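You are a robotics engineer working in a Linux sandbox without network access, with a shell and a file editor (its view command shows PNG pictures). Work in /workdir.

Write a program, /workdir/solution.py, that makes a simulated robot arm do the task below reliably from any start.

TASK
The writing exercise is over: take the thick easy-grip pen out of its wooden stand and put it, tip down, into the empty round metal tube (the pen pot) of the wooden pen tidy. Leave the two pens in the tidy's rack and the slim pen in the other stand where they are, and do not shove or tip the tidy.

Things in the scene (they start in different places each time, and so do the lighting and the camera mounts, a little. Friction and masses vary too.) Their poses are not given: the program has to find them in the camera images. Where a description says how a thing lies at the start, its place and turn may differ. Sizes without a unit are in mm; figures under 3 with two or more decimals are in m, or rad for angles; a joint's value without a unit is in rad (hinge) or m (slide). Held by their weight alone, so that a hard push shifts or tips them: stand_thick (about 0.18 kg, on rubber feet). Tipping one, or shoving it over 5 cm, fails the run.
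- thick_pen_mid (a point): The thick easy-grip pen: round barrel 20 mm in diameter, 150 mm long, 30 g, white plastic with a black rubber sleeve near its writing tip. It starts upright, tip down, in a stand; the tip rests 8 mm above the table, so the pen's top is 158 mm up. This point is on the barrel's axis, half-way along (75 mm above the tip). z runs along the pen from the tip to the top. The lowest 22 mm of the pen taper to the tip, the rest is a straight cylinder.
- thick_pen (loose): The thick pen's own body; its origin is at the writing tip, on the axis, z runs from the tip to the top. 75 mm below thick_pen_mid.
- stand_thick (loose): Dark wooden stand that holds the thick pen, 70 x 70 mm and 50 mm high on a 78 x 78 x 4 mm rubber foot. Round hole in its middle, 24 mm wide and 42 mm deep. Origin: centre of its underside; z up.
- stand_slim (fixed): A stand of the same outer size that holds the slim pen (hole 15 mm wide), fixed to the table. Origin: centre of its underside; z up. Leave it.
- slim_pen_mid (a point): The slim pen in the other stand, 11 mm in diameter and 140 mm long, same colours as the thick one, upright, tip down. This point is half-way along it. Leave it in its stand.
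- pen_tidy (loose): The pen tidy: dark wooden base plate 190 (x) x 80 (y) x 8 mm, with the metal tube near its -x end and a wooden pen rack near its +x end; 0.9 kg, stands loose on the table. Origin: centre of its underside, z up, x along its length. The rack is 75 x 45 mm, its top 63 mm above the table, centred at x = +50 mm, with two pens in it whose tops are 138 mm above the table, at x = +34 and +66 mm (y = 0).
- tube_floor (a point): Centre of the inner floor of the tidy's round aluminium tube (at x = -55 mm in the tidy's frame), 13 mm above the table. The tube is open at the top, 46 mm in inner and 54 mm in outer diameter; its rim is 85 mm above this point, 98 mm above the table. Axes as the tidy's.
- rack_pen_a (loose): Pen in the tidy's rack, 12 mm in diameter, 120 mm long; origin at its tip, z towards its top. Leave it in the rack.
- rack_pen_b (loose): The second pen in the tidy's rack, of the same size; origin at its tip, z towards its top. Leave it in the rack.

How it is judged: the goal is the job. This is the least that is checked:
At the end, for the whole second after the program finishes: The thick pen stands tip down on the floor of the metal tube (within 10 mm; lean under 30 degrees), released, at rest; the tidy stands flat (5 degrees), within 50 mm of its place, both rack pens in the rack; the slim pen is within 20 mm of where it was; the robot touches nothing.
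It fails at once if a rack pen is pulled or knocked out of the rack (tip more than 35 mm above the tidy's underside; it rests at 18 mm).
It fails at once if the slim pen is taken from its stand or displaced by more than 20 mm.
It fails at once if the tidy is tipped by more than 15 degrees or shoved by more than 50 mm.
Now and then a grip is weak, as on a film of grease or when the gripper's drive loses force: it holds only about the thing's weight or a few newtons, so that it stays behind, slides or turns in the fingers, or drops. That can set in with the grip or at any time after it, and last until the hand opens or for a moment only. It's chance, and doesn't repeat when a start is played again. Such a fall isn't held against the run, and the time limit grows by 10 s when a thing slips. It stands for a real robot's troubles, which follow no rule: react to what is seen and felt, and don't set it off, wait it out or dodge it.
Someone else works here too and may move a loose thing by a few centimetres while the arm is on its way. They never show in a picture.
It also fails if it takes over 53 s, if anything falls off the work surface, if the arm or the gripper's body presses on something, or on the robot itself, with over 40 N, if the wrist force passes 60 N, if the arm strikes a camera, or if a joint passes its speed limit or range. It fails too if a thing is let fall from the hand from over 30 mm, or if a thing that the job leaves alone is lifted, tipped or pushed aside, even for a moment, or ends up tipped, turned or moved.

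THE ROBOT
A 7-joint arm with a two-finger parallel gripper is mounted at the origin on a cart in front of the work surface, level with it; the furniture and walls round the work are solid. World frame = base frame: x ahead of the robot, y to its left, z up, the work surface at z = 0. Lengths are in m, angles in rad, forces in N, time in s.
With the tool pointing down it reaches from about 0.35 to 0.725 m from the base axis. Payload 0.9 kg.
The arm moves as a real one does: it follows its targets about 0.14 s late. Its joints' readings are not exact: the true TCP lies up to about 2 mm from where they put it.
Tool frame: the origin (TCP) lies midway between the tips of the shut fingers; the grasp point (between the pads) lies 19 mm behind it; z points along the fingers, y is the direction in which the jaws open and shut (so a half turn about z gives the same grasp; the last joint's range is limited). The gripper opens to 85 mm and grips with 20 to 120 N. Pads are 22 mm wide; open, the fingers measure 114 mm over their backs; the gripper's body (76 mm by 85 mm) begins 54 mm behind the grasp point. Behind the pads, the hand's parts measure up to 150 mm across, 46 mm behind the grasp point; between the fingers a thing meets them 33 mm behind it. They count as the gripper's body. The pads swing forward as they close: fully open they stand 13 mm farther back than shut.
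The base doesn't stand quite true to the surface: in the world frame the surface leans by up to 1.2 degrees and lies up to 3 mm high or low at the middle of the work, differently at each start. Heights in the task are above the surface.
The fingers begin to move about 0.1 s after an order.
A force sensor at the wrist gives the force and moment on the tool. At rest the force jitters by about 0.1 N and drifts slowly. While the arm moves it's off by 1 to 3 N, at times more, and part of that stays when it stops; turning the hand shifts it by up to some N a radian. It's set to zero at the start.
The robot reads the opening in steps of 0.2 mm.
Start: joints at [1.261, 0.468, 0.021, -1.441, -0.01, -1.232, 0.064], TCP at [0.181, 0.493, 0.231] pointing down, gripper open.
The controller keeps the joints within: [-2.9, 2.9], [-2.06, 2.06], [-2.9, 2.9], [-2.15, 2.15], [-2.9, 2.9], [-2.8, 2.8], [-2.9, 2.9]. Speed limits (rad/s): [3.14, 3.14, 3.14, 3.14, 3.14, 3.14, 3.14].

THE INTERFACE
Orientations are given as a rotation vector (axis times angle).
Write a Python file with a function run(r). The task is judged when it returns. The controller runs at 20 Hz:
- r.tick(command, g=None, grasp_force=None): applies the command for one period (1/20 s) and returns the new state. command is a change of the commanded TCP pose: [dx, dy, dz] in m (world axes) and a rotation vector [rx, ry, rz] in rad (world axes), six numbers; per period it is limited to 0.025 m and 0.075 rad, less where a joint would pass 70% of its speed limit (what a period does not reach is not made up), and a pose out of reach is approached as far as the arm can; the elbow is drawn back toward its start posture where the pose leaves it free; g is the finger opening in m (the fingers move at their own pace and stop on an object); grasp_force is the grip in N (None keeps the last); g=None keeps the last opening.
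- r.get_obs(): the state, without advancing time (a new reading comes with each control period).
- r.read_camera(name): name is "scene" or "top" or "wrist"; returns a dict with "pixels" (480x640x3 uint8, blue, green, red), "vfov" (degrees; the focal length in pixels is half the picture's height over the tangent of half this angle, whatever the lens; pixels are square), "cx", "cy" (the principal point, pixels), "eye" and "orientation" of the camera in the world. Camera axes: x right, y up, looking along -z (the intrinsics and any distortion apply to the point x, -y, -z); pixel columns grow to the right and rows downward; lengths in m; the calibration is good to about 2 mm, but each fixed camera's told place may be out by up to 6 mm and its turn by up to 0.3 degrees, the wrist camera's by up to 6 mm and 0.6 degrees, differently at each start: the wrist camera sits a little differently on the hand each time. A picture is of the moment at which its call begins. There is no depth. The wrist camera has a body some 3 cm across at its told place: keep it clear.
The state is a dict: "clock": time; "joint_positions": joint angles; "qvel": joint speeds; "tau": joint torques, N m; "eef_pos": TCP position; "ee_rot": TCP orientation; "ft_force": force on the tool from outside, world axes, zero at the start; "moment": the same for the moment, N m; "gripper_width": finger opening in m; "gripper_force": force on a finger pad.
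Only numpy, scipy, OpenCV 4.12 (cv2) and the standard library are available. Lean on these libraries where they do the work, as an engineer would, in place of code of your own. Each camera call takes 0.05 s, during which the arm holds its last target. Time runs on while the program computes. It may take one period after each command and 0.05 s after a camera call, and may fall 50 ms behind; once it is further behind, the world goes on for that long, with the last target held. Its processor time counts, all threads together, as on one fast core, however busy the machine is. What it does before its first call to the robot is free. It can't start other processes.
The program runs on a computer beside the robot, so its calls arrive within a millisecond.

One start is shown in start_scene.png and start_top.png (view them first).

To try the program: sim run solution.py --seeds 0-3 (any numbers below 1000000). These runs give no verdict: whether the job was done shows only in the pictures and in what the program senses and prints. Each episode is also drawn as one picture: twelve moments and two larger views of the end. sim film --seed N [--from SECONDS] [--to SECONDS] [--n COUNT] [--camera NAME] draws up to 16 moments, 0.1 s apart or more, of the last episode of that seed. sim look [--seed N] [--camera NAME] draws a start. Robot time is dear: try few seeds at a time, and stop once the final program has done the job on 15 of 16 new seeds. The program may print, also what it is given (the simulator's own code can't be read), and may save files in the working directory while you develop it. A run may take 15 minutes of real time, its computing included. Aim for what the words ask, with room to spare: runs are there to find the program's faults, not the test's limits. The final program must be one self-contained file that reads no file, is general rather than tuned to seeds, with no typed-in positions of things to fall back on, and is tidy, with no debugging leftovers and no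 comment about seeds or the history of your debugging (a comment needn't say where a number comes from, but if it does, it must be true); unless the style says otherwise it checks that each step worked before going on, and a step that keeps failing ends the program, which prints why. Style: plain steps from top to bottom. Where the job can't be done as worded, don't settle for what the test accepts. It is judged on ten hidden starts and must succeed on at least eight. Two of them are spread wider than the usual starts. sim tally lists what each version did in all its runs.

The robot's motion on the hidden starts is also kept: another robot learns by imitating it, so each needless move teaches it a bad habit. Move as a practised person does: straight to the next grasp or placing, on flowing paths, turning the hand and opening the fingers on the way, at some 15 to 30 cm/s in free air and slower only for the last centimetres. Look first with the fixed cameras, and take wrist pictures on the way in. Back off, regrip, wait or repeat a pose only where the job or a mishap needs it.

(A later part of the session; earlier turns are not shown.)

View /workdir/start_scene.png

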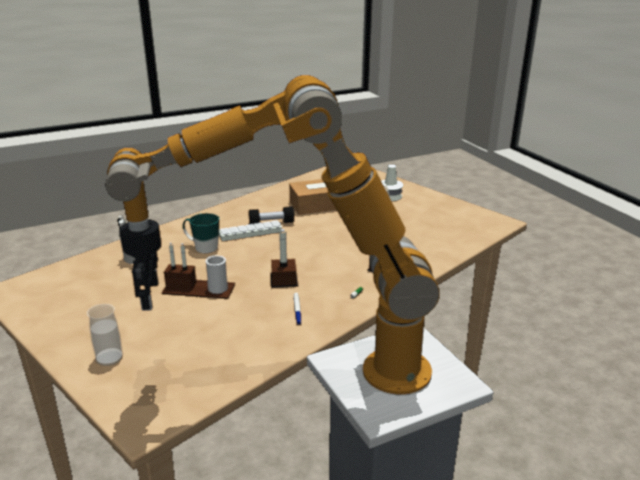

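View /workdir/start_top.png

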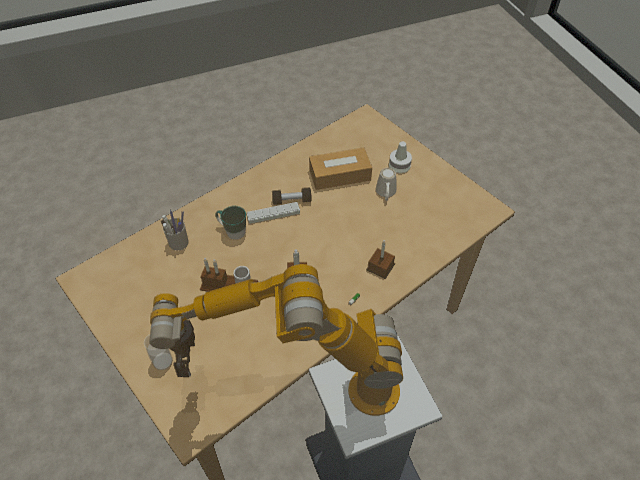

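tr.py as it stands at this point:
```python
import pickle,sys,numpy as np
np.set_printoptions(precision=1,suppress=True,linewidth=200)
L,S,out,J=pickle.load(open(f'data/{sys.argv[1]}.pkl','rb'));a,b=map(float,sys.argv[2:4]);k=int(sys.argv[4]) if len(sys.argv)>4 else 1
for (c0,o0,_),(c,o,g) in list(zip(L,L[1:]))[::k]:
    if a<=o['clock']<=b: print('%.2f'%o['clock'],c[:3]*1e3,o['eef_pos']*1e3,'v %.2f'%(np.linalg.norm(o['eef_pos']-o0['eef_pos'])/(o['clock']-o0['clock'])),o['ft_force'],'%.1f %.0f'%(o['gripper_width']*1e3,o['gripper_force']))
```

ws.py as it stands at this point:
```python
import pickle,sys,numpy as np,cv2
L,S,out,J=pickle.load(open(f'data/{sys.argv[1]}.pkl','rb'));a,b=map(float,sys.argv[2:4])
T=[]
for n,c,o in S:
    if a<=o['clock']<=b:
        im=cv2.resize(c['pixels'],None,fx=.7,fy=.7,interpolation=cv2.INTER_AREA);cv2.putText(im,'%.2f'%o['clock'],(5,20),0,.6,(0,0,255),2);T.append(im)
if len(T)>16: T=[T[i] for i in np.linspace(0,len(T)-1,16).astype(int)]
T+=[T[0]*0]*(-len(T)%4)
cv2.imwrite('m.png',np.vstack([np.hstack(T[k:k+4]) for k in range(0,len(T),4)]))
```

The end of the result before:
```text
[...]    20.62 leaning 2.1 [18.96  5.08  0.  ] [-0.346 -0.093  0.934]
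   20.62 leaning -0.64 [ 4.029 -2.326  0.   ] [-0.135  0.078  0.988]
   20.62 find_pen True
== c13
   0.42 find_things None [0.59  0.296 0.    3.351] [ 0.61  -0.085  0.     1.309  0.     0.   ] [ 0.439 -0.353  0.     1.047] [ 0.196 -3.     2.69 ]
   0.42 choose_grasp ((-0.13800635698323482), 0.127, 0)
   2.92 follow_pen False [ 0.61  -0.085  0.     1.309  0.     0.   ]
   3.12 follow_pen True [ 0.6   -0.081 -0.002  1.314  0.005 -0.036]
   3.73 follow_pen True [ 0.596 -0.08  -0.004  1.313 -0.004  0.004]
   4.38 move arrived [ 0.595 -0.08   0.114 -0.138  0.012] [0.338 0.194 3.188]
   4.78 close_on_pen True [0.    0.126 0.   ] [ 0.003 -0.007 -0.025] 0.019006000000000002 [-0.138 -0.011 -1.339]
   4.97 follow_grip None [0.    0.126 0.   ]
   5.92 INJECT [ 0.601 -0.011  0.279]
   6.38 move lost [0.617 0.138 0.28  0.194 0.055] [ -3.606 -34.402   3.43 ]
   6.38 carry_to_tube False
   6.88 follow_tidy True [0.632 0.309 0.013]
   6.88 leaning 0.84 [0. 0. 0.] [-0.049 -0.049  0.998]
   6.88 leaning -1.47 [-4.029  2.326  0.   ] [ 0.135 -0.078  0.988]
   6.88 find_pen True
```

```bash
cd /workdir; grep drawn g.log; python3 - <<'E'
import pickle,cv2,numpy as np
T=[]
for n in('c10','c13','c11','c12'):
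    S=pickle.load(open(f'data/{n}.pkl','rb'))[1];T.append(np.hstack([c['pixels'] for k,c,o in S[-5:-2]]))
cv2.imwrite('m.png',np.vstack(T))
E
sim film --seed 11 --from 5 --to 16.5 --n 16
```

View /workdir/m.png

```text
seed 10 drawn, picture: /workdir/pics/film_38_10.png
seed 11 drawn, picture: /workdir/pics/film_38_11.png
seed 12 drawn, picture: /workdir/pics/film_38_12.png
seed 13 drawn, picture: /workdir/pics/film_38_13.png
picture: /workdir/pics/part_0_11.png
```

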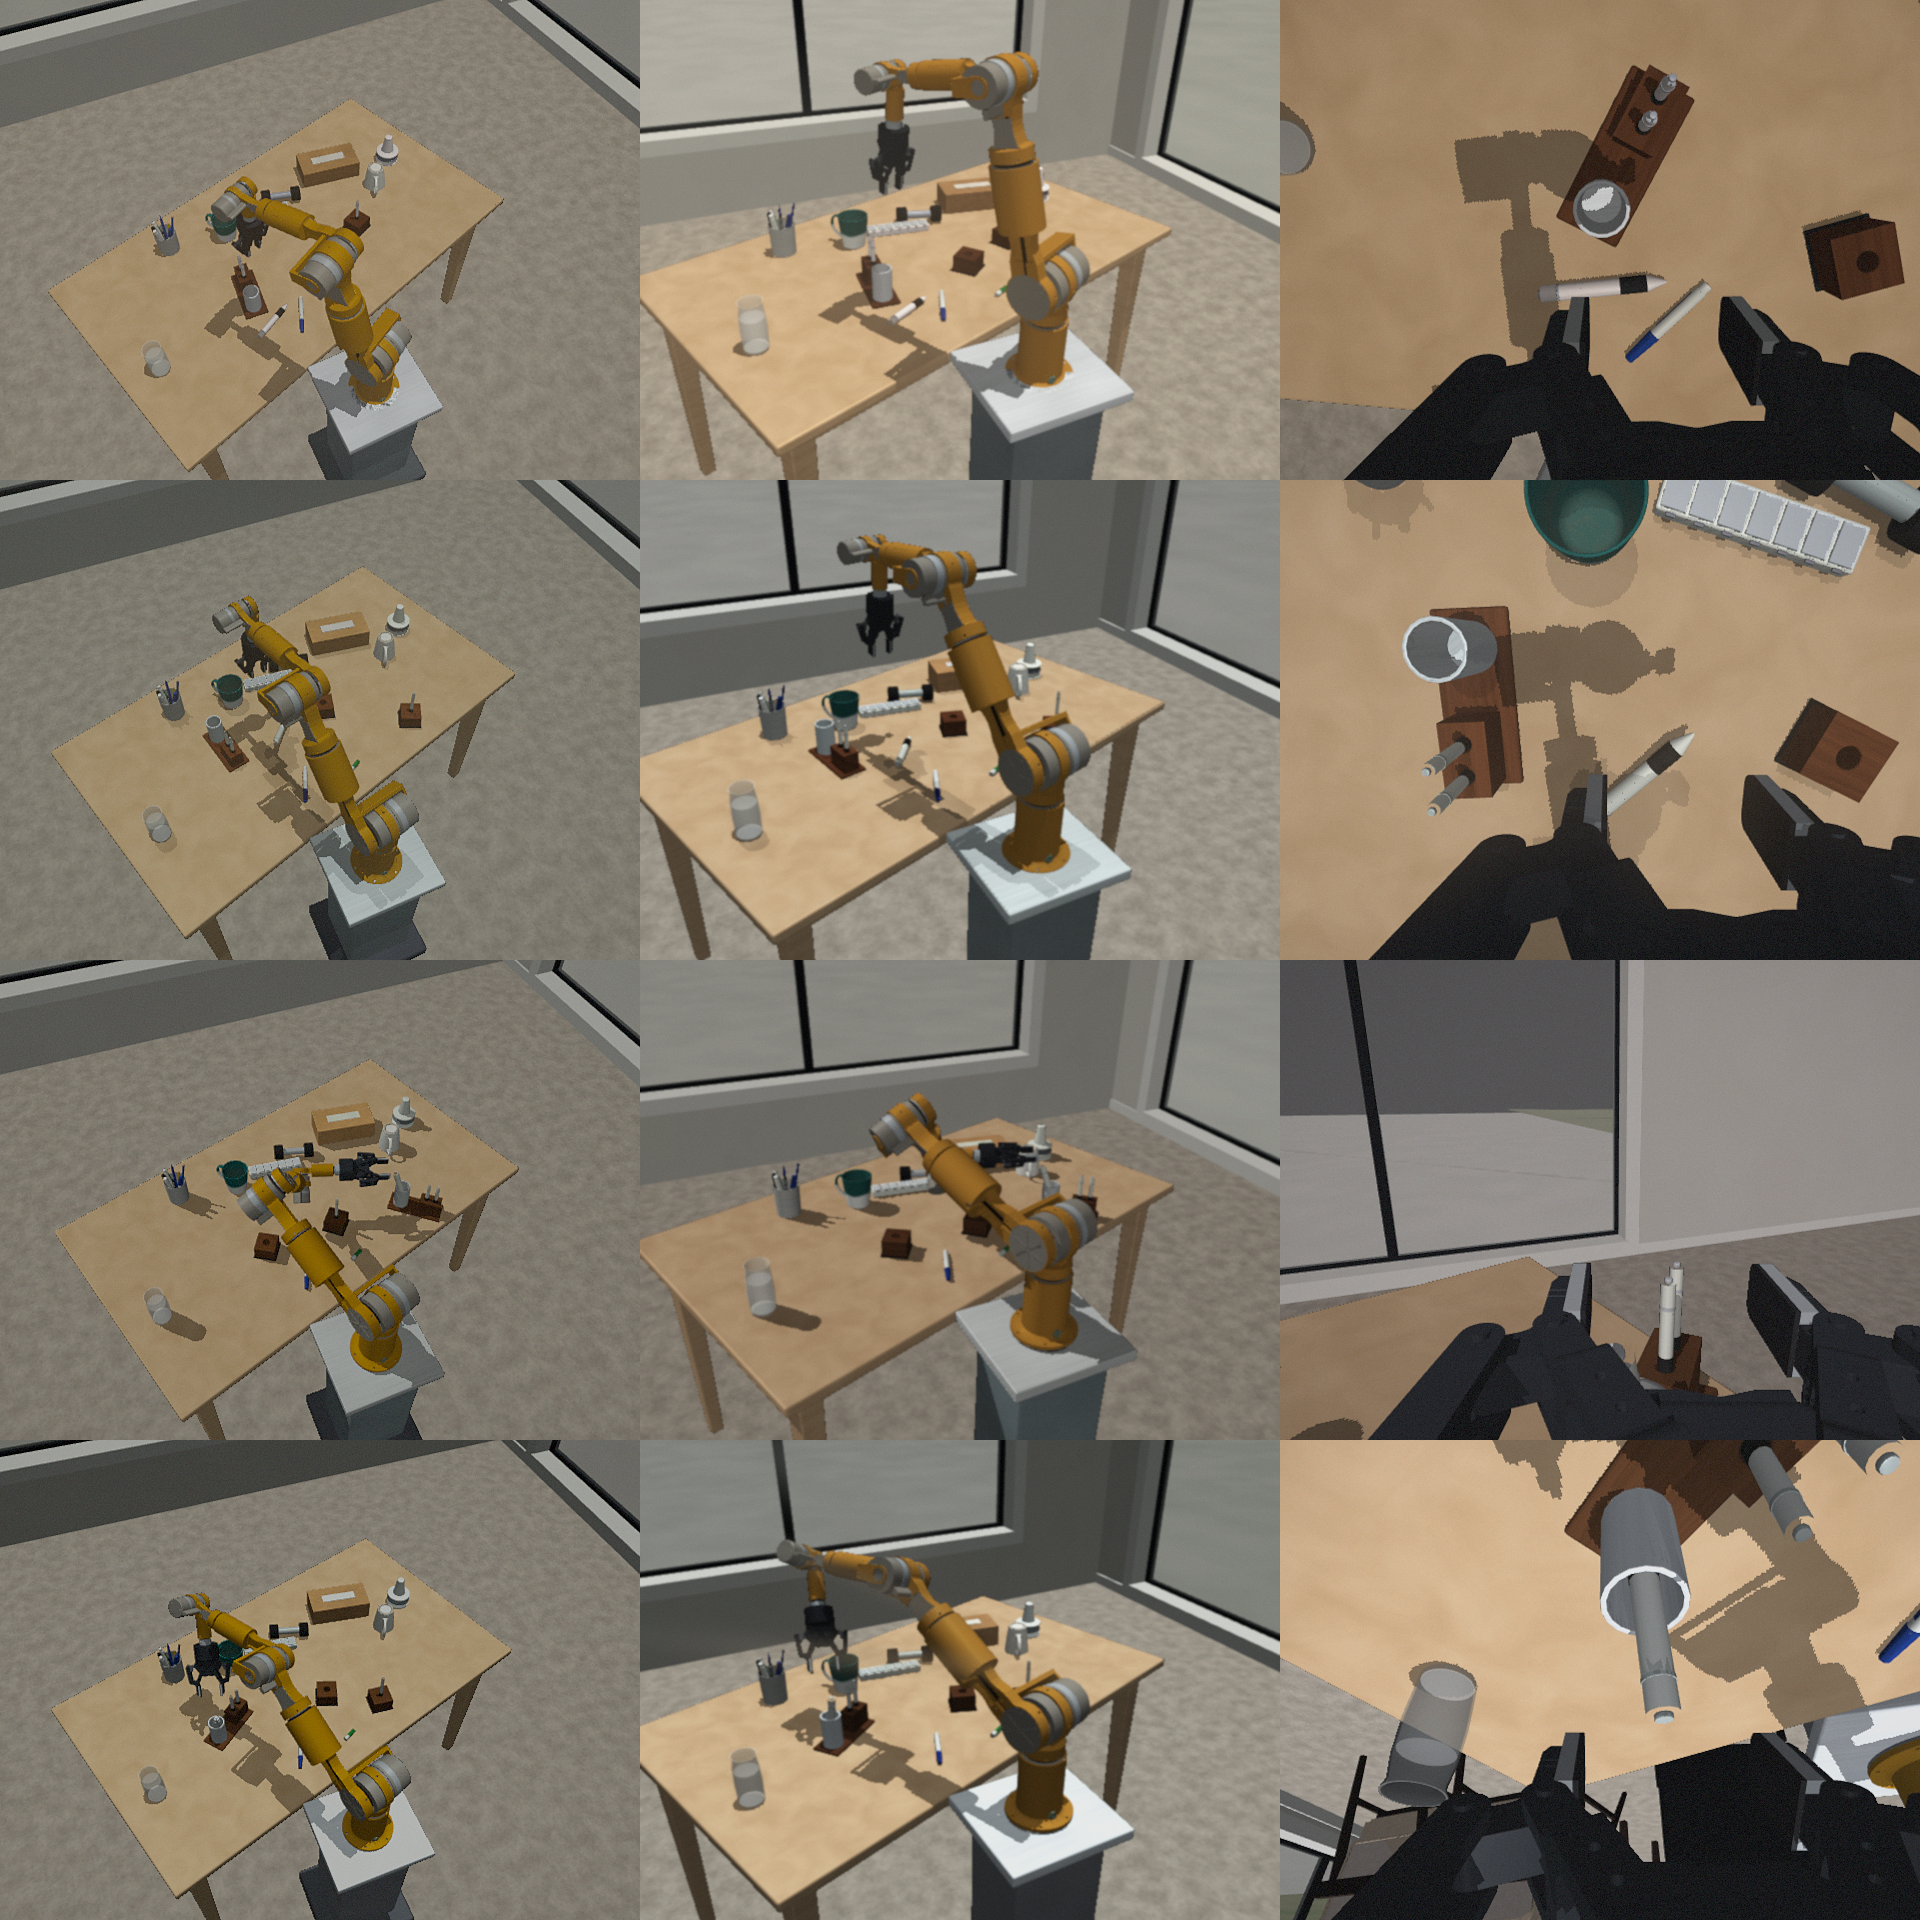

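```bash
cd /workdir; python3 tr.py c11 8.9 10.4; echo; python3 tr.py c12 13.8 15.1; python3 ws.py c11 8 14
```

View /workdir/m.png

View /workdir/pics/part_0_11.png

```text
8.96 [  0.2   0.6 -13.2] [371.1 -85.6  56.8] v 0.20 [-2.4  2.8 -0.9] 40.0 0
9.01 [ 0.   0.1 -6.2] [371.1 -85.5  49.9] v 0.14 [-1.7  2.6  1. ] 40.0 0
9.06 [ 0.   0.1 -5.3] [371.9 -85.5  42.4] v 0.15 [-1.6  2.5  0.7] 40.0 0
9.16 [ 0.1  0.4 -6.7] [371.5 -84.8  29.2] v 0.13 [-1.4  2.6 -0.5] 40.0 0
9.21 [ 0.   0.1 -3.5] [371.3 -84.6  24.9] v 0.09 [-0.3  2.   1.3] 40.0 0
9.26 [ 0.   0.  -2.4] [371.6 -84.5  20.6] v 0.09 [-1.7  3.1  0.2] 40.0 0
9.31 [ 0.   0.  -1.9] [371.4 -84.2  16.4] v 0.08 [-1.6  4.   0.1] 40.0 0
9.36 [ 0.   0.  -1.1] [371.1 -84.   13. ] v 0.07 [-1.6  3.6 -0.6] 40.0 0
9.41 [ 0.   0.  -0.8] [370.8 -83.8  10.4] v 0.05 [-1.3  3.9 -0.2] 40.0 0
9.46 [ 0.   0.  -0.8] [370.6 -83.8   8.6] v 0.04 [-1.1  3.7  0.2] 40.0 0
9.51 [ 0.   0.  -0.8] [370.6 -83.8   7.3] v 0.02 [-1.2  3.4  3. ] 40.0 1
9.56 [0.4 0.1 3.8] [370.7 -83.8   6.6] v 0.01 [-1.5  3.8  7.4] 40.0 3
9.61 [0. 0. 0.] [370.7 -83.8   6.4] v 0.00 [-1.2  4.2  8.3] 40.0 3
9.66 [0. 0. 0.] [370.7 -83.8   6.4] v 0.00 [-0.8  3.9  7.9] 40.0 3
9.71 [0. 0. 2.] [370.6 -83.7   6.4] v 0.00 [-0.2  3.4  8. ] 40.0 3
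9.76 [0. 0. 0.] [370.5 -83.6   6.7] v 0.01 [0.4 2.7 6.5] 40.0 3
9.81 [0. 0. 0.] [370.4 -83.4   7.2] v 0.01 [0.9 1.5 3.6] 40.0 1
9.86 [0. 0. 0.] [369.7 -82.9   7.6] v 0.02 [-1.4  3.3  0.9] 34.0 0
9.91 [0. 0. 0.] [369.3 -82.6   8. ] v 0.01 [-1.6  3.4  0.3] 26.7 0
9.96 [0. 0. 0.] [369.3 -82.8   8.3] v 0.01 [-1.7  3.4  0.9] 19.2 2
10.01 [0. 0. 0.] [369.1 -82.9   8.7] v 0.01 [-2.2  3.7  0.1] 16.6 39
10.11 [0.  0.  1.8] [369.3 -83.1   9.3] v 0.01 [-1.   3.6  0.2] 16.6 39
10.16 [0.  0.  3.5] [369.3 -83.1   9.7] v 0.01 [-1.4  3.7  0. ] 16.6 39
10.21 [0.  0.  5.3] [369.3 -83.1  11. ] v 0.03 [-1.1  3.1 -1.1] 16.6 39
10.26 [0. 0. 7.] [369.3 -83.1  13.6] v 0.05 [-0.6  3.6 -0.5] 16.6 39
10.31 [0.  0.  8.8] [369.4 -83.1  18. ] v 0.09 [-0.7  2.9 -0.8] 16.6 39
10.36 [ 0.   0.  10.5] [369.6 -83.2  24. ] v 0.12 [-1.4  3.  -1.2] 16.6 39

13.82 [-0.  -0.  -0.8] [244.6 376.4  14.9] v 0.02 [ 2.8  0.8 -0.2] 40.0 0
13.88 [-0.  -0.  -0.8] [244.7 376.3  14.1] v 0.02 [3.  0.9 0.3] 40.0 0
13.93 [-0.  -0.  -0.8] [244.8 376.2  13.2] v 0.02 [2.5 1.3 0.2] 40.0 0
13.97 [-0.  -0.  -0.8] [244.8 376.1  12.4] v 0.02 [ 3.2  1.  -0.5] 40.0 0
14.03 [-0.  -0.  -0.8] [244.8 376.   11.6] v 0.02 [ 3.4  1.  -0.3] 40.0 0
14.07 [-0.  -0.  -0.8] [244.9 376.   10.8] v 0.02 [ 3.6  0.8 -0.1] 40.0 0
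14.12 [-0.  -0.  -0.8] [244.9 375.9  10. ] v 0.02 [ 3.3  1.3 -0.1] 40.0 0
14.18 [-0.  -0.  -0.8] [244.9 375.9   9.2] v 0.02 [ 2.6  0.7 -0.3] 40.0 0
14.22 [-0.  -0.  -0.8] [244.9 375.8   8.4] v 0.02 [ 3.7  0.8 -0.4] 40.0 0
14.28 [-0.  -0.  -0.8] [244.9 375.8   7.6] v 0.02 [2.8 0.7 0. ] 40.0 0
14.32 [-0.  -0.  -0.8] [244.9 375.7   6.8] v 0.02 [ 2.6  0.9 -0.3] 40.0 0
14.38 [-0.  -0.  -0.8] [244.9 375.7   6. ] v 0.02 [ 2.7  0.9 -0.2] 40.0 0
14.43 [-0.  -0.  -0.8] [244.9 375.6   5.2] v 0.02 [ 2.9  0.8 -0.5] 40.0 0
14.47 [-0.  -0.  -0.5] [244.8 375.5   4.4] v 0.02 [ 2.9  1.2 -0.1] 40.0 0
14.53 [0. 0. 0.] [244.8 375.4   3.6] v 0.02 [ 2.8  1.2 -0.4] 40.0 0
14.57 [0. 0. 0.] [244.8 375.4   3. ] v 0.01 [ 2.8  1.1 -0.6] 40.0 0
14.62 [0. 0. 0.] [244.8 375.4   2.7] v 0.01 [ 2.8  1.  -0.6] 34.0 0
14.68 [0. 0. 0.] [244.8 375.4   2.6] v 0.00 [ 2.9  1.  -0.5] 26.7 0
14.72 [0. 0. 0.] [244.9 375.4   2.6] v 0.00 [2.6 2.2 0.9] 19.2 11
14.82 [-0.  -0.   1.8] [245.3 375.4   2.8] v 0.00 [1.9 0.9 4.7] 16.6 88
14.88 [0.  0.  3.5] [245.3 375.4   2.8] v 0.00 [1.3 1.5 5.3] 16.6 88
14.93 [0.  0.  5.3] [245.3 375.4   2.8] v 0.00 [2.8 0.7 0.9] 16.6 88
14.97 [0. 0. 7.] [245.2 375.7   3.9] v 0.02 [ 2.6  0.4 -2.5] 16.6 88
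15.03 [0.  0.  8.8] [244.8 375.5   7.6] v 0.08 [ 3.3 -0.2 -3.2] 16.6 88
15.07 [ 0.   0.  10.5] [244.5 375.4  13.7] v 0.12 [ 2.3  0.3 -1.9] 16.6 88
```

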